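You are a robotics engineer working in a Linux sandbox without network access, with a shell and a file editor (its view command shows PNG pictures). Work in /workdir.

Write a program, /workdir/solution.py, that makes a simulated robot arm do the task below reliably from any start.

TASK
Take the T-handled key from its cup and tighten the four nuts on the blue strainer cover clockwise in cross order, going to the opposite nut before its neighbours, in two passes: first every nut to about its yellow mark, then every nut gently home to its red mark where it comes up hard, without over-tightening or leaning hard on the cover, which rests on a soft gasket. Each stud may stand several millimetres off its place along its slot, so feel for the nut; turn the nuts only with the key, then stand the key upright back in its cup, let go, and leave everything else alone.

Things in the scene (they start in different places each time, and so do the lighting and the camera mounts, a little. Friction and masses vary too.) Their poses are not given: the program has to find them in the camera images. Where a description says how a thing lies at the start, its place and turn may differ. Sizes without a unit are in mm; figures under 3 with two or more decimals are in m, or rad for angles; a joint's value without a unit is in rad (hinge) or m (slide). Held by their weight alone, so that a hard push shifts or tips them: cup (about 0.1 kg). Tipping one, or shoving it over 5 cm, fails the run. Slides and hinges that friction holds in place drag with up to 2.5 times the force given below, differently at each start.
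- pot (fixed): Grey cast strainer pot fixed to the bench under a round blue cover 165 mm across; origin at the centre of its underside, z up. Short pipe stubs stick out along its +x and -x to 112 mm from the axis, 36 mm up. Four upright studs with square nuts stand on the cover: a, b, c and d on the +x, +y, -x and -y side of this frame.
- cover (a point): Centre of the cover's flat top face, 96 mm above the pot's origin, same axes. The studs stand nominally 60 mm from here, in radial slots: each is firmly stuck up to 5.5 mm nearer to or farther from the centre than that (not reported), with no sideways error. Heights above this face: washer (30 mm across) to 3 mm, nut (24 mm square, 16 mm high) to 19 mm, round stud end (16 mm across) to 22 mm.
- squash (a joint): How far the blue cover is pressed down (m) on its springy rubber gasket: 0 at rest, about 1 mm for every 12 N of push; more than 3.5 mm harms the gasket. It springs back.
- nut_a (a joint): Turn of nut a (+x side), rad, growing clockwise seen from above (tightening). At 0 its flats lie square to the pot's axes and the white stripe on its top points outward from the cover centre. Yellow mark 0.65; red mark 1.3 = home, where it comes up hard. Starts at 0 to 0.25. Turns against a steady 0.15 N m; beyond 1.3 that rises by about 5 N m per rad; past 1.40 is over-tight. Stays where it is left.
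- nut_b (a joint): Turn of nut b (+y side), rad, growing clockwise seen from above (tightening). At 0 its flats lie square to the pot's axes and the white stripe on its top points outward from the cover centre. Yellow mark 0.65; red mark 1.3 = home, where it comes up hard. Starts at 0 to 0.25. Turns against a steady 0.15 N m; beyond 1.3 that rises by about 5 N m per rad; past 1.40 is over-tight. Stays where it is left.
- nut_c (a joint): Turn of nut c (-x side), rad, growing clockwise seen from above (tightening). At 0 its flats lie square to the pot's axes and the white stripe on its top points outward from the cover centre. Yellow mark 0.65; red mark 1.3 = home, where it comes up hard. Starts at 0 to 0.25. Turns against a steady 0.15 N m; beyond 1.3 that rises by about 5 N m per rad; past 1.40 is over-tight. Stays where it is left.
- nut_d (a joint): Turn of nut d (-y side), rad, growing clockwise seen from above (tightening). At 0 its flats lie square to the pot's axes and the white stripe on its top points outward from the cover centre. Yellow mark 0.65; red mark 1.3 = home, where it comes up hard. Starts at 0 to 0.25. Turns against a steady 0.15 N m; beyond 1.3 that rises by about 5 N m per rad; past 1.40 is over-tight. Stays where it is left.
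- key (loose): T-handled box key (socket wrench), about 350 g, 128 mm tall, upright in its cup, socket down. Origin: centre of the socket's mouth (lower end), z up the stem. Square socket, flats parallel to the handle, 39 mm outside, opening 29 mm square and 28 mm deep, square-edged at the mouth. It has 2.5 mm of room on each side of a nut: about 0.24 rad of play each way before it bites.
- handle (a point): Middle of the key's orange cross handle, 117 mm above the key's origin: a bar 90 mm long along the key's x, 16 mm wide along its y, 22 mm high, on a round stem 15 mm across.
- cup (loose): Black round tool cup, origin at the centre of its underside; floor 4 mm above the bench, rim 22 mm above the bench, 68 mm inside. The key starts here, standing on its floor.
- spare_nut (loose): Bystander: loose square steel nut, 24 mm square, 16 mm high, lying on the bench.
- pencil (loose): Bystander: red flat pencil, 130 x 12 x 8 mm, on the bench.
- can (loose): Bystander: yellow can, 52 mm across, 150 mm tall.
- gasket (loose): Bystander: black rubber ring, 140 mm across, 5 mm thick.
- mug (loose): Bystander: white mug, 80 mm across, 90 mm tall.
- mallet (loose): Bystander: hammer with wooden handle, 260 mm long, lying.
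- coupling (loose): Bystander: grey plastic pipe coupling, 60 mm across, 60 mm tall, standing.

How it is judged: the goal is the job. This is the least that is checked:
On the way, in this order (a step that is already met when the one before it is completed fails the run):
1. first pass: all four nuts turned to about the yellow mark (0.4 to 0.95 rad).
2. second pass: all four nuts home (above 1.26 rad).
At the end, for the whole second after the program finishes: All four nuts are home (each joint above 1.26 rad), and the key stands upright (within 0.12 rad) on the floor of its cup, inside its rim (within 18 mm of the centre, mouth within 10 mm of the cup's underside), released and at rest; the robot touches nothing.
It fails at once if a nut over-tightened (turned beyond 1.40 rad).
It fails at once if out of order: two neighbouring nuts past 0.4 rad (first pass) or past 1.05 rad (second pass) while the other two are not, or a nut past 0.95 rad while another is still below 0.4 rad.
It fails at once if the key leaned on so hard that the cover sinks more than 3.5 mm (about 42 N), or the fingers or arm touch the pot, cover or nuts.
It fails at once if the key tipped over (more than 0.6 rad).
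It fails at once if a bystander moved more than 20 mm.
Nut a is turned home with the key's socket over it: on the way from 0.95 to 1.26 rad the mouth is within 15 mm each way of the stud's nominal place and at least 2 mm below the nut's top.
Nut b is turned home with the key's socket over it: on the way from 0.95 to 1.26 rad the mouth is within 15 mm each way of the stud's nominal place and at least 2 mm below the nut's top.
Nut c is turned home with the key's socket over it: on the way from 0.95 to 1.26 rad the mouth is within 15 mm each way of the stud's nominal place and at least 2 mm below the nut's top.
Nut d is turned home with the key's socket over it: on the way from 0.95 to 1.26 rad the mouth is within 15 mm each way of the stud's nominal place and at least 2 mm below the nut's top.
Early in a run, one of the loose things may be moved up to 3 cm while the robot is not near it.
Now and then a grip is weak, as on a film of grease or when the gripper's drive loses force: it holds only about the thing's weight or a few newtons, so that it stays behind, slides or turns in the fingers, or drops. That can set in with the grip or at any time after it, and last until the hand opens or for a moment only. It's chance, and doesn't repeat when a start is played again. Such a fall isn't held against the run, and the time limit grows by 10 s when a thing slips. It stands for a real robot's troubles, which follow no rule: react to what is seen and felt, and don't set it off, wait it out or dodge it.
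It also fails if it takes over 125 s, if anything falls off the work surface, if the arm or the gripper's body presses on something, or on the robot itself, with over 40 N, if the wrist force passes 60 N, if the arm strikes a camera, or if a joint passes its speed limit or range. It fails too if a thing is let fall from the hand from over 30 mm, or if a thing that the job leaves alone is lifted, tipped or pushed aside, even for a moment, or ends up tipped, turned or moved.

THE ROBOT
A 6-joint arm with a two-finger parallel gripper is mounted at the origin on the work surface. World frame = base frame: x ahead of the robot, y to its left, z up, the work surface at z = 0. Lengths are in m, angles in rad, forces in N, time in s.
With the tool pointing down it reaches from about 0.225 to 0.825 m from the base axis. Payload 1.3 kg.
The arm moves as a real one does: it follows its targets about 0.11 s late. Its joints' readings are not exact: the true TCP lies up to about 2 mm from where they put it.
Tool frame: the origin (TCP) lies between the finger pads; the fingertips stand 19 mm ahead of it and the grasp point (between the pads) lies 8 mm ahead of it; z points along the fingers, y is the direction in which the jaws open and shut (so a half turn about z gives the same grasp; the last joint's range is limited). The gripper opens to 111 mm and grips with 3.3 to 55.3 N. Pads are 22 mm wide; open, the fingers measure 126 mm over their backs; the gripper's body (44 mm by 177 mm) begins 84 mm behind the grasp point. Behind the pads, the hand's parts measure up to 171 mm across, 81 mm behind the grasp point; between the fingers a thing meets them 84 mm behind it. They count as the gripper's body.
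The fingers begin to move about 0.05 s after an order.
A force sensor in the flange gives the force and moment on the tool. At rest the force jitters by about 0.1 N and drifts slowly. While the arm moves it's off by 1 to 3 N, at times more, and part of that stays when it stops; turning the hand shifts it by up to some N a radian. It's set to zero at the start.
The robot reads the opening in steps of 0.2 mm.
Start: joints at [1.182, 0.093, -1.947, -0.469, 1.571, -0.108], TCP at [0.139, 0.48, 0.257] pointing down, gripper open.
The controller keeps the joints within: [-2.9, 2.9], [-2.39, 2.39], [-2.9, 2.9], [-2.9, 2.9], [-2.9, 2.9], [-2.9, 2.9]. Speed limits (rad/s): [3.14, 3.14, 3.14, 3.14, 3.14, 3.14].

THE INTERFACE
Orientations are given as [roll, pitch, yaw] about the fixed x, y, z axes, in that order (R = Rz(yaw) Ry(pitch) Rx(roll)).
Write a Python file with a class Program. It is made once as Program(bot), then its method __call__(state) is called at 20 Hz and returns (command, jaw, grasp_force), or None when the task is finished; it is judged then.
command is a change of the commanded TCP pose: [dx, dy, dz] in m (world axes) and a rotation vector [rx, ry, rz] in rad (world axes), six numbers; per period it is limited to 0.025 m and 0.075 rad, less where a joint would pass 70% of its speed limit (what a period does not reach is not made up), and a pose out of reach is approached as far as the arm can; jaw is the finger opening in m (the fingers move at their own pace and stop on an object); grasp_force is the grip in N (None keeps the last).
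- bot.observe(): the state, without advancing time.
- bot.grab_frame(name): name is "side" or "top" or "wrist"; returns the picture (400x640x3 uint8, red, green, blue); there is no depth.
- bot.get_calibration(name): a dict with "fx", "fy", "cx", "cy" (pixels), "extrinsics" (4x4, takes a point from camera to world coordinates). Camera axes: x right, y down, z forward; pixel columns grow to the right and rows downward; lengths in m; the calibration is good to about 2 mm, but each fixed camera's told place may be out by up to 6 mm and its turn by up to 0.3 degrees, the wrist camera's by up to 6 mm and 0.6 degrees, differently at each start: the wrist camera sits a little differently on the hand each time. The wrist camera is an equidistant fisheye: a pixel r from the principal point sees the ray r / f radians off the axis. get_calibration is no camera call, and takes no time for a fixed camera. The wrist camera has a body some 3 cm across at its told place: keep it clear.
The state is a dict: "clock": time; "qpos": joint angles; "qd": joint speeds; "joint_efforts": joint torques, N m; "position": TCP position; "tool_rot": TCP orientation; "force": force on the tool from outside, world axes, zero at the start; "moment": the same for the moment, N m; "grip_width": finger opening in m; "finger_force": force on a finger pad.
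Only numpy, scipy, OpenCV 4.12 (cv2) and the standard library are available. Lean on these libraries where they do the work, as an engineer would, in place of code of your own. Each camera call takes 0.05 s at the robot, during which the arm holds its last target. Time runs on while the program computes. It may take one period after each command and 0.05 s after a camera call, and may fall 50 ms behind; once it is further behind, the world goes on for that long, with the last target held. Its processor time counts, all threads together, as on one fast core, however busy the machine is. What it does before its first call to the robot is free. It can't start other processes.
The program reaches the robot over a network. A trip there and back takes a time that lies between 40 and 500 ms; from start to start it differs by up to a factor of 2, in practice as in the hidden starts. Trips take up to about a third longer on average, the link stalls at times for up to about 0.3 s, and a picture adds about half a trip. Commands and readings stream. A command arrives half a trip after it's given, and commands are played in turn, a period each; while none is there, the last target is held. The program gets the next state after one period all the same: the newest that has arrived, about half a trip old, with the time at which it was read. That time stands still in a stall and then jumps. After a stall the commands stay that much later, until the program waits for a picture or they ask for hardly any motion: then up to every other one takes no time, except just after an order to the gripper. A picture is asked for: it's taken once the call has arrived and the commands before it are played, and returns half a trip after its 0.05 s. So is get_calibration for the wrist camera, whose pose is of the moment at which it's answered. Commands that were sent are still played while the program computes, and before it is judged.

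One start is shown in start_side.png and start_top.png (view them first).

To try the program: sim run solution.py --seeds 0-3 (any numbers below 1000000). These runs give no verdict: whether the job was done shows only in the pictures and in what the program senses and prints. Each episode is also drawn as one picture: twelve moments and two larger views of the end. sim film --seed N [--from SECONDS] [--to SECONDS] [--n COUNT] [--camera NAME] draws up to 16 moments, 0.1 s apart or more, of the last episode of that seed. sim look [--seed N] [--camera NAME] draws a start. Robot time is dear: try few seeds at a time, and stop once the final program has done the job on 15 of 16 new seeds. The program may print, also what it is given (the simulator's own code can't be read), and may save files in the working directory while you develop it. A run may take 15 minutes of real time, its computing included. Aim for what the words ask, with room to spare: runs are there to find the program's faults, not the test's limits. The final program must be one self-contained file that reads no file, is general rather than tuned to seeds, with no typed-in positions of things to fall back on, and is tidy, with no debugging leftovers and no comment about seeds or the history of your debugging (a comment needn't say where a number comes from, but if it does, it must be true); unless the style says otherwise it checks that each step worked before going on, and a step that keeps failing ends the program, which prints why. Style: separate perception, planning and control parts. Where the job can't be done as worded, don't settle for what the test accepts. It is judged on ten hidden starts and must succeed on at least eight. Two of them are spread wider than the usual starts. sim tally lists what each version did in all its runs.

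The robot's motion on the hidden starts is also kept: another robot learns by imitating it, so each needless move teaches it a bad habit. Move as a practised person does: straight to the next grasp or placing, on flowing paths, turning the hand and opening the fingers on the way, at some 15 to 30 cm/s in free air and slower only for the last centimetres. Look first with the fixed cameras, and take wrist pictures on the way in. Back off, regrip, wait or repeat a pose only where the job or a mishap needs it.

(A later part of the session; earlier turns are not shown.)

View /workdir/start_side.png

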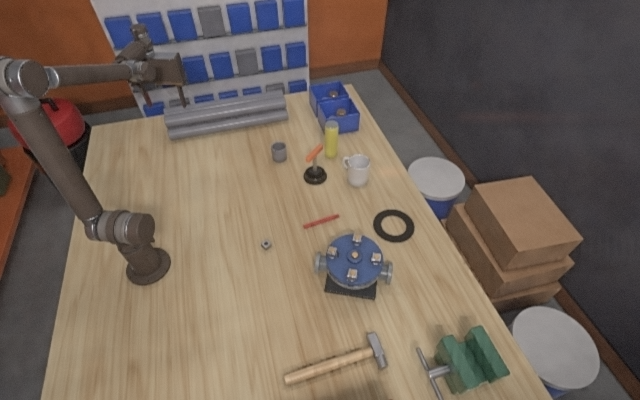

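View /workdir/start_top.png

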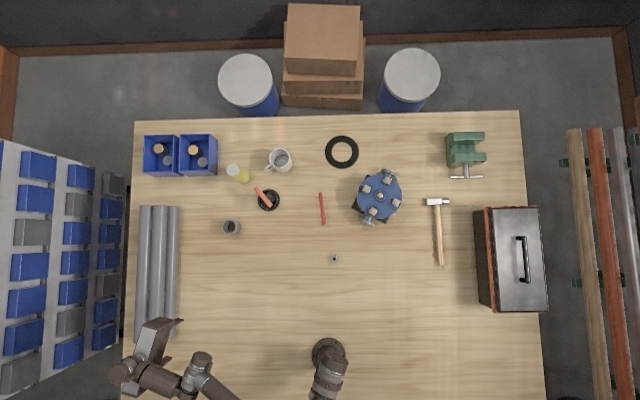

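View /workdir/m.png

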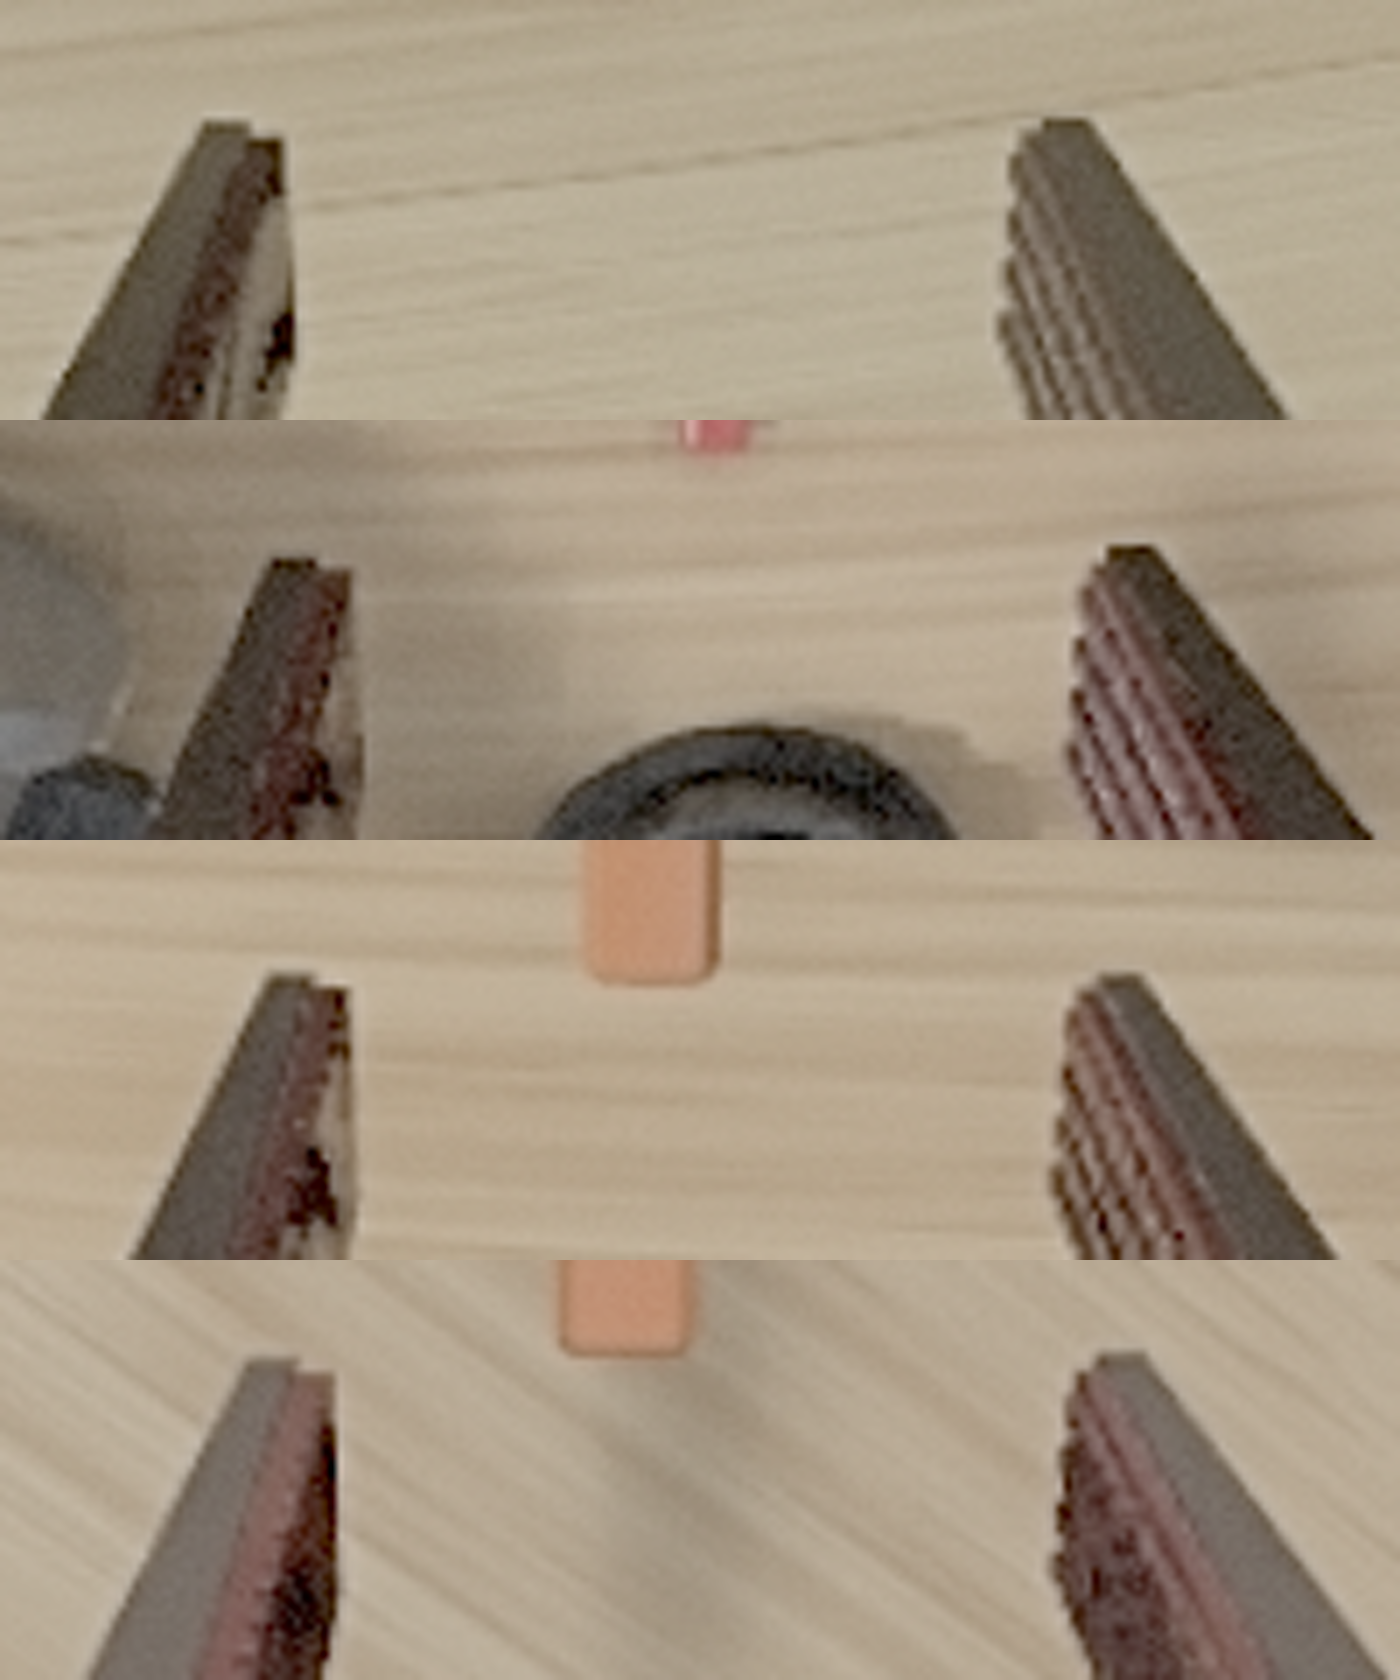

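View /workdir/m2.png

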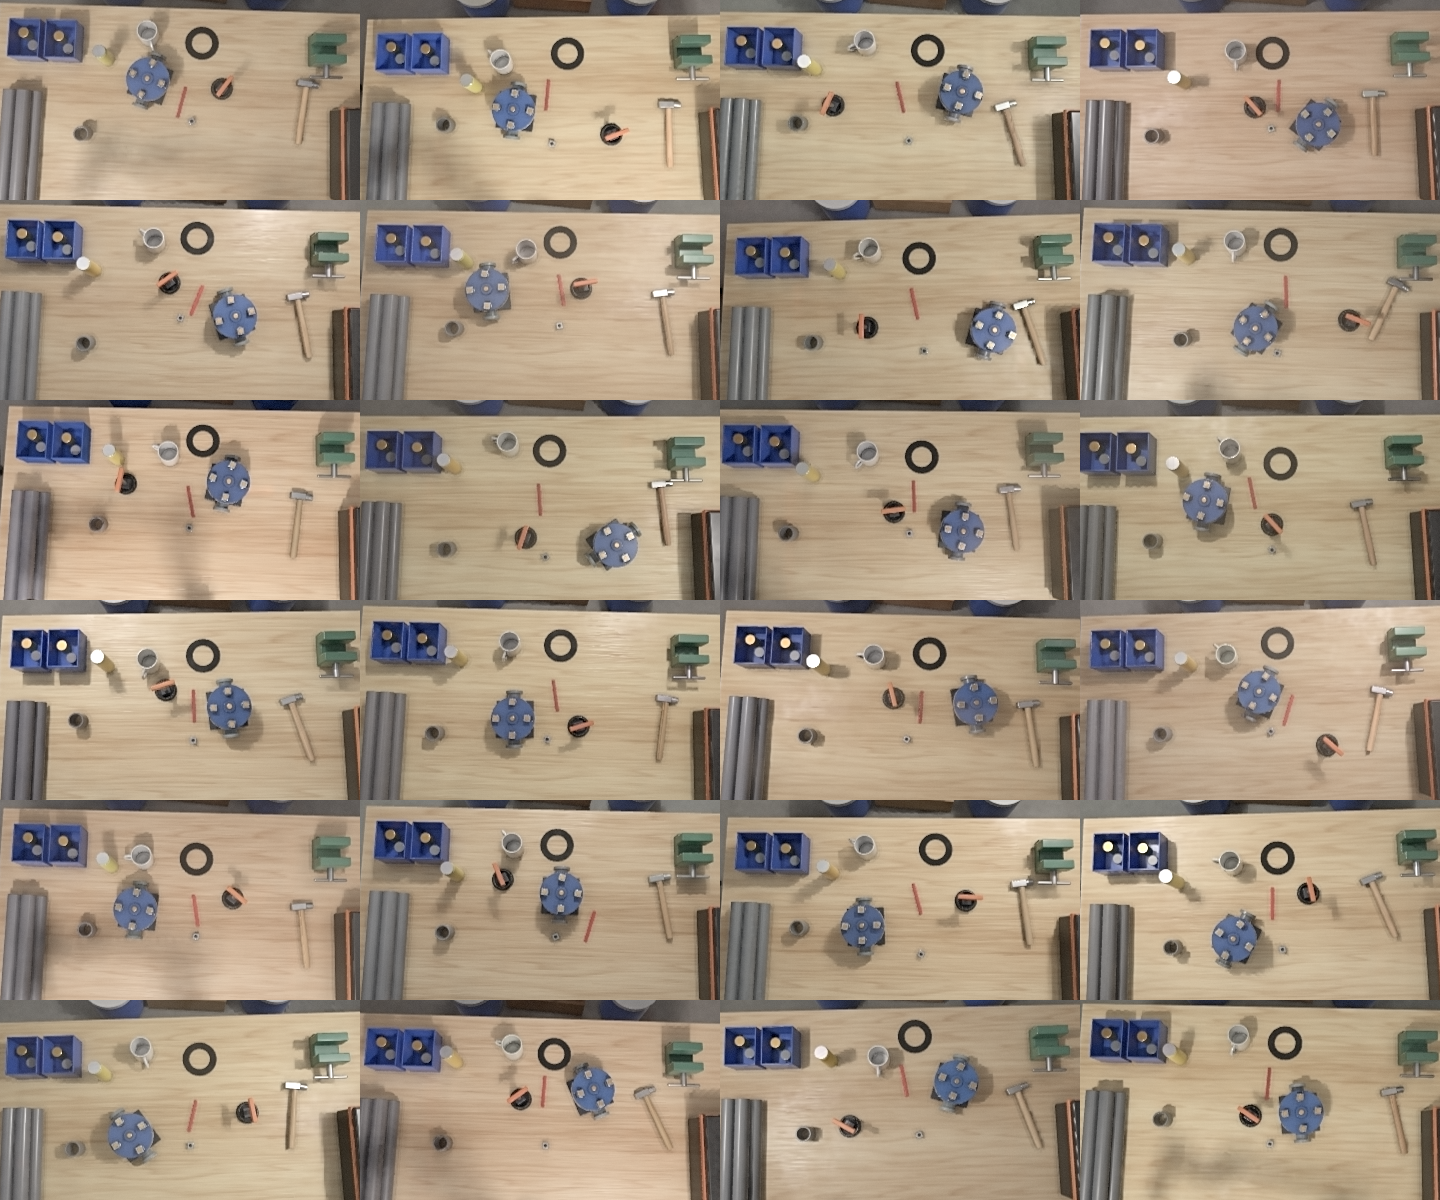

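```bash
cd /workdir; cat > part1.py <<'E'
"""Tighten the four nuts of the strainer cover with the T-handled key.

Parts: geometry, perception (Scene), planning (paths, nut order, hand turn),
control (Arm: streamed and guarded motions) and the job itself (Program).

The "hand" frame is the tool frame turned half a turn about x, so that a hand
pointing straight down has z up and is described by its yaw alone.
"""
from collections import deque, namedtuple

import cv2
import numpy as np
from scipy.interpolate import BSpline
from scipy.optimize import least_squares
from scipy.spatial.transform import Rotation

# ----------------------------------------------------------------------------
# Geometry (m, rad)
# ----------------------------------------------------------------------------
COVER_Z, COVER_R = 0.096, 0.0825
WASHER_Z, NUT_Z, STUD_Z = 0.099, 0.115, 0.118
STUD_RING, STUD_R, NUT_HALF = 0.060, 0.008, 0.012
YELLOW, HOME, PLAY = 0.65, 1.30, 0.24
HANDLE_Z = 0.117                                  # above the socket's mouth
HANDLE_HALF = np.array([0.045, 0.008, 0.011])
HANDLE_ROUNDING = 0.002
SOCKET_HALF, SOCKET_HEIGHT = 0.0195, 0.034
CUP_FLOOR, CUP_RIM, CUP_R = 0.004, 0.022, 0.040
FINGER_TIP = np.array([0.0100, 0.0068, -0.019])   # outer front corner; y counts from the pad
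FINGER_TAPER = np.array([0.0, 0.10, 1.0])         # direction of the edge rising from it
QUARTER = np.pi / 2
UP = np.array([0.0, 0.0, 1.0])
TOOL_TO_HAND = np.diag([1.0, -1.0, -1.0, 1.0])


class Failure(Exception):
    """A step that cannot be done; ends the program."""


def pose(position, rotvec=(0.0, 0.0, 0.0)):
    T = np.eye(4)
    T[:3, :3] = cv2.Rodrigues(np.asarray(rotvec, float))[0]
    T[:3, 3] = position
    return T


def apply(T, points):
    return points @ T[:3, :3].T + T[:3, 3]


def yaw_of(T):
    return np.arctan2(T[1, 0], T[0, 0])


def heading(angle):
    return np.stack([np.cos(angle), np.sin(angle), np.zeros_like(angle)], -1)


def unit(v):
    return v / np.linalg.norm(v, axis=-1, keepdims=True)


def nearest_turn(angle, near, period):
    """The angle equal to `angle` modulo `period` that is closest to `near`."""
    return near + (angle - near + period / 2) % period - period / 2


def hand_pose(state):
    T = np.eye(4)
    T[:3, :3] = Rotation.from_euler("xyz", state["tool_rot"]).as_matrix()
    T[:3, 3] = state["position"]
    return T @ TOOL_TO_HAND


# ----------------------------------------------------------------------------
# Perception: pictures
# ----------------------------------------------------------------------------
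class Picture:
    """A frame with its lens model."""

    def __init__(self, rgb, calibration, fisheye):
        self.rgb = rgb.astype(np.float32)
        self.focal = np.array([calibration["fx"], calibration["fy"]])
        self.centre = np.array([calibration["cx"], calibration["cy"]])
        self.fisheye = fisheye
        smooth = cv2.GaussianBlur(self.rgb, (0, 0), 0.6)
        self.slopes = [cv2.Sobel(smooth, cv2.CV_32F, dx, 1 - dx, scale=1 / 8) for dx in (1, 0)]

    def project(self, camera, points):
        q = (points - camera[:3, 3]) @ camera[:3, :3]
        radius = np.hypot(q[..., 0], q[..., 1]) + 1e-12
        scale = np.arctan2(radius, q[..., 2]) / radius if self.fisheye else 1 / q[..., 2]
        return q[..., :2] * scale[..., None] * self.focal + self.centre

    def plan_view(self, camera, centre, half, step):
        """Colours and world points of a level square of half-width `half` about `centre`."""
        ticks = np.arange(-round(half / step), round(half / step) + 1) * step
        points = np.stack([*np.meshgrid(ticks, ticks), np.zeros((len(ticks),) * 2)], -1) + centre
        return sample(self.rgb, self.project(camera, points)), points

    def contrast(self, pixels, normals):
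        """Colour change across edges; pixels (..., n, 2), normals broadcastable to them."""
        gx, gy = (sample(slope, pixels) for slope in self.slopes)
        return np.linalg.norm(gx * normals[..., :1] + gy * normals[..., 1:], axis=-1)

    def align(self, pixels, normals, reach_u, reach_v):
        """The whole-pixel shift that lays an outline best on the picture's edges."""
        shifts = np.mgrid[-reach_u:reach_u + 1, -reach_v:reach_v + 1].reshape(2, -1).T
        score = np.sqrt(self.contrast(pixels + shifts[:, None], normals)).mean(1)
        return shifts[score.argmax()]

    def snap(self, pixels, normals, reach):
        """Move each outline pixel along its normal to the edge; also tell which found one."""
        offsets = np.arange(-reach, reach + 0.01, 0.25)
        along = normals @ [[0, 1], [-1, 0]]
        profile = sum(self.contrast(pixels + offsets[:, None, None] * normals + side * along, normals)
                      for side in (-1, 0, 1)) / 3
        profile = cv2.GaussianBlur(profile.astype(np.float32), (1, 5), 1.0)
        best = profile.argmax(0)
        found = (best > 0) & (best < len(offsets) - 1) & (profile.max(0) > 3.0)
        return pixels + offsets[best, None] * normals, found


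def sample(image, pixels):
    return cv2.remap(image, pixels.astype(np.float32), None, cv2.INTER_LINEAR)


def blueness(rgb):
    return (rgb[..., 2] - rgb[..., 0]) / (rgb[..., 2] + rgb[..., 0] + 20)


def is_orange(rgb):
    r, g, b = np.moveaxis(rgb, -1, 0)
    return (r > 55) & (r - g > 0.25 * r) & (g - b > 0.06 * r) & (g > 0.38 * r)


def best_disc(values, points, step, radius, gap, ring):
    """Centre of the disc whose mean value most exceeds that of the ring around it, and by how much."""
    n = int((radius + gap + ring) / step)
    distance = np.hypot(*np.mgrid[-n:n + 1, -n:n + 1]) * step
    inside = distance < radius
    around = (distance > radius + gap) & (distance < radius + gap + ring)
    response = cv2.filter2D(values.astype(np.float32), -1, inside / inside.sum() - around / around.sum())
    response, points = response[n:-n, n:-n], points[n:-n, n:-n]
    return points.reshape(-1, 3)[response.argmax()], response.max()


def find_cover(picture, camera, near, reach):
    """Centre of the blue cover and the direction of its studs, roughly."""
    step = 0.002
    rgb, points = picture.plan_view(camera, [*near[:2], COVER_Z], reach + 0.1, step)
    blue = blueness(rgb) > 0.1
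    centre, score = best_disc(blue, points, step, COVER_R, 0.003, 0.014)
    if score < 0.4:
        return None
    rgb, points = picture.plan_view(camera, [*centre[:2], NUT_Z - 0.006], COVER_R, step)
    offset = (points - centre)[blueness(rgb) < 0.1] @ [1, 1j, 0]
    offset = offset[abs(abs(offset) - STUD_RING) < 0.014]
    return centre, np.angle(((offset / abs(offset)) ** 4).sum()) / 4


def find_handle(picture, camera, near, reach):
    """Middle and direction of the orange bar lying level at the height of `near`, roughly."""
    step = reach / 150
    rgb, points = picture.plan_view(camera, near, reach + 0.05, step)
    mask = cv2.morphologyEx(is_orange(rgb).astype(np.uint8), cv2.MORPH_CLOSE, np.ones((3, 3)))
    count, labels, stats, _ = cv2.connectedComponentsWithStats(mask)
    bars = []
    for label in np.flatnonzero(stats[1:count, cv2.CC_STAT_AREA] * step ** 2 > 6e-4) + 1:
        blob = points[labels == label]
        spread, axes = np.linalg.eigh(np.cov(blob[:, :2].T))
        width, length = np.sqrt(12 * spread)
        r, g, b = rgb[labels == label].mean(0)
        pencil_red = max(0.0, 0.10 - (g - b) / r)
        misfit = abs(length - 0.088) + abs(width - 0.018) + pencil_red
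        bars.append((misfit, blob.mean(0), np.arctan2(axes[1, 1], axes[0, 1])))
    bars = [bar for bar in bars if bar[0] < 0.035]
    return min(bars, key=lambda bar: bar[0])[1:] if bars else None


# ----------------------------------------------------------------------------
# Perception: outlines of the known shapes, as points and tangents in their own frames
# ----------------------------------------------------------------------------
def line(start, end, count):
    points = np.linspace(start, end, count)
    return points, np.tile(unit(points[-1] - points[0]), (count, 1))


def joined(*outlines):
    return tuple(np.vstack(part) for part in zip(*outlines))


def cylinder_outline(eye, radius, top, bottom, count):
    """Silhouette of an upright cylinder; bottom=None keeps only the part on its top edge."""
    angles = np.arange(count) * 2 * np.pi / count
    outward = heading(angles)
    wall_seen = outward @ eye > radius
    points = radius * outward + np.where(wall_seen, bottom or 0.0, top)[:, None] * UP
    keep = ~wall_seen if bottom is None else np.ones(count, bool)
    return points[keep], heading(angles + QUARTER)[keep]


def handle_outline(eye, held):
    """Silhouette of the round-edged handle, without the stretch the fingers cover."""
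    core = HANDLE_HALF - HANDLE_ROUNDING
    sides = []
    for axis, sign in ((0, 1), (0, -1), (1, 1), (1, -1)):
        outward = sign * np.eye(3)[axis]
        middle = outward * core[axis] + UP * core[2] * (-1 if eye @ outward > HANDLE_HALF[axis] else 1)
        span = np.eye(3)[1 - axis] * (core[1 - axis] - 0.002)
        points, tangents = line(middle - span, middle + span, 16 if axis else 8)
        bulge = unit(np.cross(tangents, points - eye))
        points = points + HANDLE_ROUNDING * bulge * np.sign(bulge @ outward)[:, None]
        keep = (abs(points[:, 0]) > 0.025) | (not held)
        sides.append((points[keep], tangents[keep]))
    return joined(*sides)


def socket_outline():
    """The edges of the held socket that show beside the handle (frame: the handle's middle)."""
    h, mouth, top = SOCKET_HALF, -HANDLE_Z, SOCKET_HEIGHT - HANDLE_Z
    return joined(line([h, 0.011, mouth], [h, 0.017, mouth], 4),
                  line([h, 0.011, top], [h, 0.017, top], 6),
                  line([-0.012, h, top], [0.016, h, top], 10))


def finger_outline(side, opening):
    flip = np.array([1, side, 1])
    corner = FINGER_TIP + [0, opening / 2, 0]
    return joined(line((corner - [0, 0.0008, 0]) * flip, (corner - [0, 0.0024, 0]) * flip, 4),
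                  line((corner + 0.004 * FINGER_TAPER) * flip, (corner + 0.02 * FINGER_TAPER) * flip, 6))


def box_corners(low, high):
    return np.stack(np.meshgrid(*zip(low, high)), -1).reshape(-1, 3)


# ----------------------------------------------------------------------------
# Perception: the scene estimate
# ----------------------------------------------------------------------------
Edges = namedtuple("Edges", "body points pixels normals sigma")


class Scene:
    """Joint estimate of the wrist camera's mount, the pot, its studs, the key and the cup.

    Every wrist picture is fitted to the known outlines together with what earlier
    pictures gave (an iterated Kalman update). The key's pose is that of the middle of
    its handle: in the world while it stands, in the hand while it is held.
    """
    MOUNT, JITTER, POT, SLOTS, KEY, CUP = (
        slice(0, 6), slice(6, 12), slice(12, 16), slice(16, 20), slice(20, 26), slice(26, 28))

    def __init__(self, told_mount, cover, cover_yaw):
        self.told_mount = told_mount
        self.x, self.covariance = np.zeros(28), np.eye(28)
        self.reset(self.MOUNT, 0.0, [0.003] * 3 + [0.005] * 3)
        self.reset(self.POT, [*cover[:2], 0.0, cover_yaw], [0.02, 0.02, 0.001, 0.2])
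        self.reset(self.SLOTS, 0.0, [0.004] * 4)
        self.nut_turn = np.full(4, 0.125)
        self.held = False
        self.picture = self.hand = self.clear = None

    def reset(self, part, value, sigma):
        self.x[part] = value
        self.covariance[part, :] = self.covariance[:, part] = 0.0
        self.covariance[part, part] = np.diag(np.square(sigma))

    def loosen(self, part, sigma):
        self.covariance[part, part] += np.diag(np.square(sigma))

    # -- what is known ---------------------------------------------------------
    @property
    def pot_yaw(self):
        return self.x[self.POT][3]

    @property
    def key(self):
        return pose(*self.x[self.KEY].reshape(2, 3))

    @property
    def cup(self):
        return np.append(self.x[self.CUP], 0.0)

    def stud(self, nut, x=None):
        """Foot of a stud's axis at bench level."""
        x = self.x if x is None else x
        pot = x[self.POT]
        return pot[:3] + (STUD_RING + x[self.SLOTS][nut]) * heading(pot[3] + nut * QUARTER)

    def frame(self, body, x=None):
        """World pose of a body at the time of the present picture."""
        x = self.x if x is None else x
        if body == "pot":
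            return pose(x[self.POT][:3])
        if body == "cup":
            return pose([*x[self.CUP], 0.0])
        if isinstance(body, int):
            return pose(self.stud(body, x))
        hand = self.hand @ pose(*x[self.JITTER].reshape(2, 3))
        if body == "camera":
            return hand @ self.told_mount @ pose(*x[self.MOUNT].reshape(2, 3))
        if body == "key":
            key = pose(*x[self.KEY].reshape(2, 3))
            return hand @ key if self.held else key
        return hand

    def take_key(self, hand):
        """The fingers have shut on the standing key, which centres and squares it between them."""
        x, _, z = apply(np.linalg.inv(hand), self.key[:3, 3])
        self.held = True
        self.reset(self.KEY, [x, 0, z, 0, 0, 0], [0.002, 0.0003, 0.0007, 0.003, 0.02, 0.004])

    # -- fitting ---------------------------------------------------------------
    def begin(self, picture, hand, opening):
        """Start on a new wrist picture, and mark the pixels that the hand and key leave clear."""
        self.picture, self.hand, self.opening = picture, hand, opening
        self.reset(self.JITTER, 0.0, [0.0006] * 3 + [0.002] * 3)
        solids = [("hand", np.vstack([box_corners([-0.012, s * opening / 2, -0.02], [0.012, s * (opening / 2 + 0.008), 0]),
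                                      box_corners([-0.016, 0, 0.05], [0.016, s * (opening / 2 + 0.016), 0.06])]))
                  for s in (-1, 1)]
        solids.append(("key", box_corners(-HANDLE_HALF, HANDLE_HALF)))
        if self.held:
            solids.append(("key", box_corners([-SOCKET_HALF, -SOCKET_HALF, -HANDLE_Z],
                                              [SOCKET_HALF, SOCKET_HALF, SOCKET_HEIGHT - HANDLE_Z])))
        clear = np.zeros(picture.rgb.shape[:2], np.uint8)
        clear[2:315, 2:-2] = 1                    # the gripper's body fills the rows below
        for body, corners in solids:
            hull = cv2.convexHull(self.pixels(body, corners).astype(np.int32))
            cv2.fillConvexPoly(clear, hull, 0)
        self.clear = cv2.erode(clear, np.ones((7, 7))).astype(np.float32)

    def pixels(self, body, points):
        return self.picture.project(self.frame("camera"), apply(self.frame(body), points))

    def eye(self, body):
        return apply(np.linalg.inv(self.frame(body)), self.frame("camera")[:3, 3])

    def is_clear(self, pixels):
        return sample(self.clear, pixels[None])[0] > 0.99

    def drawn(self, body, points, tangents):
        pixels = self.pixels(body, points)
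        return pixels, unit(self.pixels(body, points + 1e-4 * tangents) - pixels) @ [[0, 1], [-1, 0]]

    def trace(self, body, outline, search=(0, 0), reach=2.5, sigma=0.8):
        """Find an outline in the picture near where the estimate puts it."""
        points = outline[0]
        pixels, normals = self.drawn(body, *outline)
        if body not in ("hand", "key"):
            keep = self.is_clear(pixels)
            points, pixels, normals = points[keep], pixels[keep], normals[keep]
        if len(points):
            shift = self.picture.align(pixels, normals, *search)
            pixels, found = self.picture.snap(pixels + shift, normals, reach)
            points, pixels, normals = points[found], pixels[found], normals[found]
        return Edges(body, points, pixels, normals, sigma)

    def misses(self, edges, x, camera):
        drawn = self.picture.project(camera, apply(self.frame(edges.body, x), edges.points))
        return ((drawn - edges.pixels) * edges.normals).sum(1)

    def fit(self, tracer):
        """Update from the edges that tracer(rough) finds, first roughly and then closely.

        Returns, per body, how many edge points agree with the result.
        """
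        prior = self.x.copy()
        root = np.linalg.cholesky(self.covariance)

        def residuals(z, traces):
            x = prior + root @ z
            camera = self.frame("camera", x)
            miss = np.concatenate([self.misses(edges, x, camera) / edges.sigma for edges in traces])
            return np.concatenate([z, np.sign(miss) * np.sqrt(np.log1p(miss ** 2))])

        z = np.zeros(len(prior))
        for rough in (True, False):
            traces = tracer(rough)
            result = least_squares(residuals, z, args=(traces,), method="lm", ftol=1e-3, max_nfev=200)
            z = result.x
            self.x = prior + root @ z
        self.covariance = root @ np.linalg.inv(result.jac.T @ result.jac) @ root.T
        agreeing, camera = {}, self.frame("camera")
        for edges in traces:
            count = int((abs(self.misses(edges, self.x, camera)) < 1.2).sum())
            agreeing[edges.body] = agreeing.get(edges.body, 0) + count
        return agreeing

    # -- the things looked for -------------------------------------------------
    def calibrate_on_fingers(self):
        """Correct the camera's mount from where the open fingertips appear."""
        outlines = [finger_outline(side, self.opening) for side in (-1, 1)]
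        self.fit(lambda rough: [self.trace("hand", joined(*outlines), (16, 16) if rough else (0, 0), 3.5)])

    def see_standing_key(self, near, reach, height_sigma):
        """Find the upright key whose handle's middle is about at `near`."""
        found = find_handle(self.picture, self.frame("camera"), near + 0.008 * UP, reach)
        if found is None:
            return False
        middle, yaw = found
        yaw = nearest_turn(yaw, 0.0, np.pi)
        self.held = False
        self.reset(self.KEY, [*middle[:2], near[2], 0, 0, yaw], [0.01, 0.01, height_sigma, 0.003, 0.003, 0.1])
        agreeing = self.fit(lambda rough: [self.trace(
            "key", handle_outline(self.eye("key"), False), (4, 4) if rough else (0, 0), 5.0 if rough else 2.5)])
        return agreeing["key"] >= 24

    def see_cup(self, near, search):
        self.reset(self.CUP, near[:2], [0.02, 0.02])
        agreeing = self.fit(lambda rough: [self.trace(
            "cup", cylinder_outline(self.eye("cup"), CUP_R, CUP_RIM, 0.0, 40), (search,) * 2 if rough else (0, 0))])
        return agreeing["cup"] >= 14

    def trace_held_key(self, rough):
        return [self.trace("key", handle_outline(self.eye("key"), True), (0, 4) if rough else (0, 0), 3.0, 1.2),
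                self.trace("key", socket_outline(), (0, 6) if rough else (0, 0), 2.5, 0.6)]

    def trace_stud(self, nut, search):
        """Trace a stud's end, starting from the brass disc found within `search` of its estimate."""
        step = 0.0005
        expected = self.stud(nut) + STUD_Z * UP
        outline = cylinder_outline(self.eye(nut), STUD_R, STUD_Z, STUD_Z - 0.0015, 16)
        nothing = Edges(nut, *(np.zeros((0, n)) for n in (3, 2, 2)), 1.0)
        if self.is_clear(self.pixels(nut, outline[0])).mean() < 0.7:
            return nothing
        rgb, points = self.picture.plan_view(self.frame("camera"), expected, search + 0.012, step)
        centre, score = best_disc(np.clip(-blueness(rgb), 0.05, 0.3), points, step, STUD_R, 0.0005, 0.003)
        if score < 0.04:
            return nothing
        edges = self.trace(nut, (outline[0] + centre - expected, outline[1]), reach=2.0)
        return edges._replace(points=edges.points - centre + expected)

    def see_cover(self, first):
        """Update the pot, its studs and the held key; returns the nuts that were seen."""
        if first:
            found = find_cover(self.picture, self.frame("camera"), self.x[self.POT], 0.03)
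            if found is None:
                return []
            self.x[self.POT][:2] = found[0][:2]

        def tracer(rough):
            rim = cylinder_outline(self.eye("pot"), COVER_R, COVER_Z, None, 48)
            search = 0.012 if first and rough else 0.004
            return [self.trace("pot", rim, (4, 4) if rough else (0, 0), 3.0, 1.5),
                    *(self.trace_stud(nut, search) for nut in range(4)),
                    *(self.trace_held_key(rough) if self.held else [])]

        agreeing = self.fit(tracer)
        return [nut for nut in range(4) if agreeing[nut] >= 8]

    def read_turn(self, nut):
        """A nut's turn from the edges of its top face, or None if too much of it is hidden."""
        turns = self.nut_turn[nut] + np.arange(-0.75, 0.75, 0.01)
        along = np.array([-0.0095, -0.008, -0.0065, -0.005, 0.005, 0.0065, 0.008, 0.0095])
        facing = self.pot_yaw - turns[:, None] + np.repeat(np.arange(4) * QUARTER, len(along))
        tangents = heading(facing + QUARTER)
        points = NUT_HALF * heading(facing) + np.tile(along, 4)[:, None] * tangents + NUT_Z * UP
        pixels, normals = self.drawn(nut, points, tangents)
        if self.is_clear(pixels.reshape(-1, 2)).mean() < 0.9:
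            return None
        score = np.sqrt(self.picture.contrast(pixels, normals)).mean(1)
        return turns[cv2.GaussianBlur(score[:, None], (1, 0), sigmaX=0, sigmaY=4).argmax()]
E
cat > t1.py <<'E'
import sys,glob,pickle,time
from part1 import *
import part1
np.set_printoptions(precision=2,suppress=True,linewidth=200)
def overlay(sc,traces,box=(230,450,0,360),k=3):
    im=cv2.resize((255*(sc.picture.rgb[...,::-1]/255)**.7).astype(np.uint8),None,fx=k,fy=k,interpolation=cv2.INTER_CUBIC)
    for e in traces:
        if not len(e.points): continue
        for p,q in zip(e.pixels,sc.pixels(e.body,e.points)):
            cv2.circle(im,tuple(((p+.5)*k).astype(int)),1,(0,255,0),-1); cv2.circle(im,tuple(((q+.5)*k).astype(int)),1,(0,0,255),-1)
    return im[box[2]*k:box[3]*k,box[0]*k:box[1]*k]
last=[]
ofit=Scene.fit
def fit(s,tr):
    def w(r):
        t=tr(r)
        if not r: last.extend(t)
        return t
    return ofit(s,w)
Scene.fit=fit
if __name__=='__main__':
  rows=[]
  for f in sorted(glob.glob('data/p[12]_*')):
    log,pics,top=pickle.load(open(f,'rb')); print(f)
    t=time.process_time();P=Picture(*top,False); c,cy=find_cover(P,top[1]['extrinsics'],[.52,0],.45); h=find_handle(P,top[1]['extrinsics'],np.array([.52,0,.129]),.45); print(c*1e3,cy,h[0]*1e3,h[1],time.process_time()-t)
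    told=np.linalg.inv(hand_pose(pics[0][5]))@pics[0][2]['extrinsics']
    sc=Scene(told,c,cy); row=[]
    for i,(tag,im,cal,a,b,e) in enumerate(pics):
        last.clear(); t=time.process_time()
        if i==0:
            sc.begin(Picture(im,cal,True),hand_pose(b),b['grip_width']); sc.calibrate_on_fingers()
            if 'p2' in f:
                print(sc.see_standing_key(np.r_[h[0][:2],.121],.06,.001), sc.x[sc.KEY]*1e3); sc.begin(sc.picture,sc.hand,sc.opening); print(sc.see_cup(sc.key[:3,3],10),sc.cup*1e3)
        elif i==2 and 'p2' in f: sc.take_key(hand_pose(b)); continue
        elif i>=4:
            sc.begin(Picture(im,cal,True),hand_pose(b),b['grip_width']); seen=sc.see_cover(i==4)
            print(seen,[None if (r:=sc.read_turn(n)) is None else round(r,2) for n in range(4)])
        else: continue
        print(' ',tag,'mount',sc.x[:6]*1e3,'jit',sc.x[6:12]*1e3,'pot',sc.x[12:20]*1e3,'key',sc.x[20:26]*1e3,'t %.2f'%(time.process_time()-t))
        if i in(0,4,7): row.append(overlay(sc,last))
    rows.append(np.hstack(row))
  cv2.imwrite('m.png',np.vstack(rows[2:]))
E
python3 t1.py
```

View /workdir/m.png

```text
data/p1_4198.pkl
[ 452. -288.   96.] 0.22873417614286704 [612.02 291.09 129.  ] 1.6701727563541762 0.17249314699999996
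  key mount [ 3.24 -3.1  -2.3   0.31  1.87  0.99] jit [ 0.  0.  0. -0.  0. -0.] pot [ 452.   -288.      0.    228.73    0.      0.      0.      0.  ] key [0. 0. 0. 0. 0. 0.] t 0.18
[0, 1, 2, 3] [np.float64(0.22), np.float64(0.05), np.float64(0.12), np.float64(0.05)]
  pot mount [ 3.66 -2.25 -3.55  5.45 -0.66  0.93] jit [ 0.   -0.    0.33  0.46 -0.82 -0.01] pot [ 457.75 -292.01   -0.92  230.65    0.56   -2.42   -2.01    4.16] key [0. 0. 0. 0. 0. 0.] t 0.50
[0, 1, 2, 3] [np.float64(0.23), np.float64(0.08), np.float64(0.13), np.float64(0.06)]
  pot2 mount [ 3.09 -2.52 -3.7   3.94  3.4   2.35] jit [ 0.67 -0.37  0.34 -0.66 -1.21 -0.65] pot [ 456.91 -293.28   -1.26  232.88    0.07   -2.17   -2.04    4.04] key [0. 0. 0. 0. 0. 0.] t 0.11
[0, 1, 2, 3] [np.float64(0.2), np.float64(0.08), np.float64(0.13), np.float64(0.04)]
  pot3 mount [ 3.47 -2.73 -3.57  2.66  1.07  2.49] jit [ 0.08  0.37  0.25  0.67 -0.28 -0.73] pot [ 456.39 -293.32   -1.38  233.59   -0.13   -2.32   -2.09    3.85] key [0. 0. 0. 0. 0. 0.] t 0.10
[3] [np.float64(0.23), np.float64(0.08), None, np.float64(-0.0)]
  pot4 mount [ 3.5  -2.75 -3.53  2.56  1.01  2.87] jit [ 0.74  0.15  0.    0.17 -1.02  0.08] pot [ 456.13 -293.5    -1.23  233.05   -0.33   -2.34   -2.12    3.66] key [0. 0. 0. 0. 0. 0.] t 0.11
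data/p1_4382.pkl
[476.  42.  96.] -0.4978730654949601 [ 484.45 -135.61  129.  ] -2.7007952197363476 0.14316747800000007
  key mount [-2.16 -3.96 -1.67  0.91 -0.21  3.94] jit [0. 0. 0. 0. 0. 0.] pot [ 476.     42.      0.   -497.87    0.      0.      0.      0.  ] key [0. 0. 0. 0. 0. 0.] t 0.17
[0, 1, 2, 3] [np.float64(0.02), np.float64(0.21), np.float64(0.07), np.float64(0.23)]
  pot mount [-2.29 -3.59 -3.1   3.35  0.28  4.42] jit [ 0.    0.    0.44 -0.11 -0.33  0.  ] pot [ 470.21   43.9    -1.23 -485.58    1.33   -1.75    0.3    -4.57] key [0. 0. 0. 0. 0. 0.] t 0.49
[0, 1] [np.float64(0.03), np.float64(0.21), np.float64(0.05), None]
  pot2 mount [-2.82 -4.07 -2.86  0.4   3.47  4.03] jit [ 0.21 -0.58  0.05 -1.1  -0.26  0.84] pot [ 468.99   44.51   -1.57 -487.22    1.6    -1.62    0.06   -4.63] key [0. 0. 0. 0. 0. 0.] t 0.11
[0, 1, 3] [np.float64(0.01), np.float64(0.19), np.float64(0.06), np.float64(0.23)]
  pot3 mount [-2.98 -3.76 -3.09  2.3   4.24  3.5 ] jit [ 0.14 -0.28  0.18 -0.51 -0.28 -0.09] pot [ 469.55   44.58   -1.45 -486.27    1.39   -1.69   -0.01   -4.51] key [0. 0. 0. 0. 0. 0.] t 0.12
[1] [np.float64(0.03), np.float64(0.18), None, None]
  pot4 mount [-3.18 -3.62 -2.97  2.99  5.13  2.57] jit [ 0.34 -0.34 -0.19 -0.71 -0.78  0.11] pot [ 469.53   44.74   -1.35 -484.95    1.38   -1.76   -0.06   -4.55] key [0. 0. 0. 0. 0. 0.] t 0.09
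data/p2_4311.pkl
[536. 140.  96.] -0.00807683003179289 [ 598.7  -171.94  129.  ] -3.0780820274663947 0.1229768710000001
True [ 602.15 -168.83  121.41   -0.     -0.04   54.68]
True [ 605.54 -164.54    0.  ]
  key mount [-1.53 -4.67 -3.72  0.22 -0.38 -3.13] jit [-0.   -0.    0.09 -0.09  0.02 -0.  ] pot [536.   140.     0.    -8.08   0.     0.     0.     0.  ] key [ 602.19 -168.86  121.48   -0.01   -0.03   54.73] t 0.40
[0, 2, 3] [np.float64(0.2), np.float64(0.12), np.float64(0.15), np.float64(0.24)]
  pot mount [-1.3  -4.2  -4.45  2.99 -1.93 -3.68] jit [ 0.   -0.    0.55  0.42 -0.49 -0.  ] pot [533.76 144.98  -1.54   5.94   3.07  -0.87  -2.5   -1.  ] key [-3.44  0.01 -5.38  0.17 -0.7  -0.62] t 0.47
[0, 1] [np.float64(0.19), np.float64(0.12), np.float64(0.17), None]
  pot2 mount [-1.37 -4.41 -4.46  1.75 -1.35 -3.79] jit [ 0.02 -0.2   0.23 -0.22 -0.06 -0.04] pot [533.4  145.06  -1.94   6.46   2.91  -0.62  -2.4   -0.97] key [-3.37  0.07 -5.31  0.41  2.28 -0.52] t 0.15
[0, 3] [np.float64(0.17), None, None, np.float64(0.25)]
  pot3 mount [-1.12 -4.47 -4.54  1.46 -2.88 -4.05] jit [ 0.24 -0.01  0.12  0.29 -0.21  0.03] pot [533.1  145.37  -2.     5.95   3.11  -0.68  -2.46  -1.15] key [-3.34  0.11 -5.28  0.9   3.92 -0.35] t 0.13
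[1] [None, np.float64(0.13), None, None]
  pot4 mount [-1.17 -4.41 -4.51  1.79 -2.74 -4.58] jit [ 0.27 -0.23 -0.06 -0.45 -0.51  0.05] pot [532.99 145.49  -2.02   6.66   3.13  -0.64  -2.48  -1.14] key [-3.28  0.11 -5.23  0.54  3.13 -0.24] t 0.10
data/p2_4452.pkl
[ 548. -162.   96.] 0.46208749258605686 [414.11  60.17 129.  ] -2.463120361094933 0.1305881649999998
True [414.01  65.67 121.18   0.06  -0.06 672.29]
True [411.7   66.91   0.  ]
  key mount [-0.68 -1.06  0.4  -1.11 -0.03  0.71] jit [ 0.   -0.   -0.12  0.01  0.06 -0.  ] pot [ 548.   -162.      0.    462.09    0.     -0.      0.      0.  ] key [413.95  65.63 121.1    0.05  -0.06 672.35] t 0.42
[0, 1, 2, 3] [np.float64(0.17), np.float64(0.19), np.float64(0.21), np.float64(0.07)]
  pot mount [-1.25 -0.45  0.68  2.45  4.67  2.63] jit [-0.    0.    0.52  0.29 -0.9   0.  ] pot [ 549.07 -158.51   -1.43  461.12    1.39    2.22   -1.71   -3.65] key [ -0.82   0.31  -4.88   2.97 -24.26   0.96] t 0.49
[0, 1, 2] [np.float64(0.16), np.float64(0.18), None, None]
  pot2 mount [-1.61 -0.28  0.7   3.4   6.61  2.24] jit [ 0.27 -0.2   0.2  -0.34 -0.79  0.04] pot [ 548.9  -158.84   -1.88  461.93    1.71    2.18   -1.48   -3.56] key [ -0.8    0.22  -4.66   2.9  -24.33   0.1 ] t 0.14
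[0, 1, 3] [np.float64(0.16), np.float64(0.23), None, np.float64(0.07)]
  pot3 mount [-1.44 -0.25  0.65  3.67  5.39  1.78] jit [ 0.41 -0.08  0.19  0.27 -0.46  0.3 ] pot [ 548.48 -158.63   -1.92  461.23    1.92    2.16   -1.59   -4.21] key [ -0.74   0.25  -4.54   4.08 -24.47   0.55] t 0.14
[1] [None, np.float64(0.2), None, None]
  pot4 mount [-1.49 -0.2   0.69  3.98  5.68  1.89] jit [ 0.43  0.1  -0.12  0.11 -0.75 -0.33] pot [ 548.36 -158.79   -1.89  461.57    1.94    2.18   -1.63   -4.24] key [ -0.72   0.24  -4.49   4.36 -25.36   0.32] t 0.10
```

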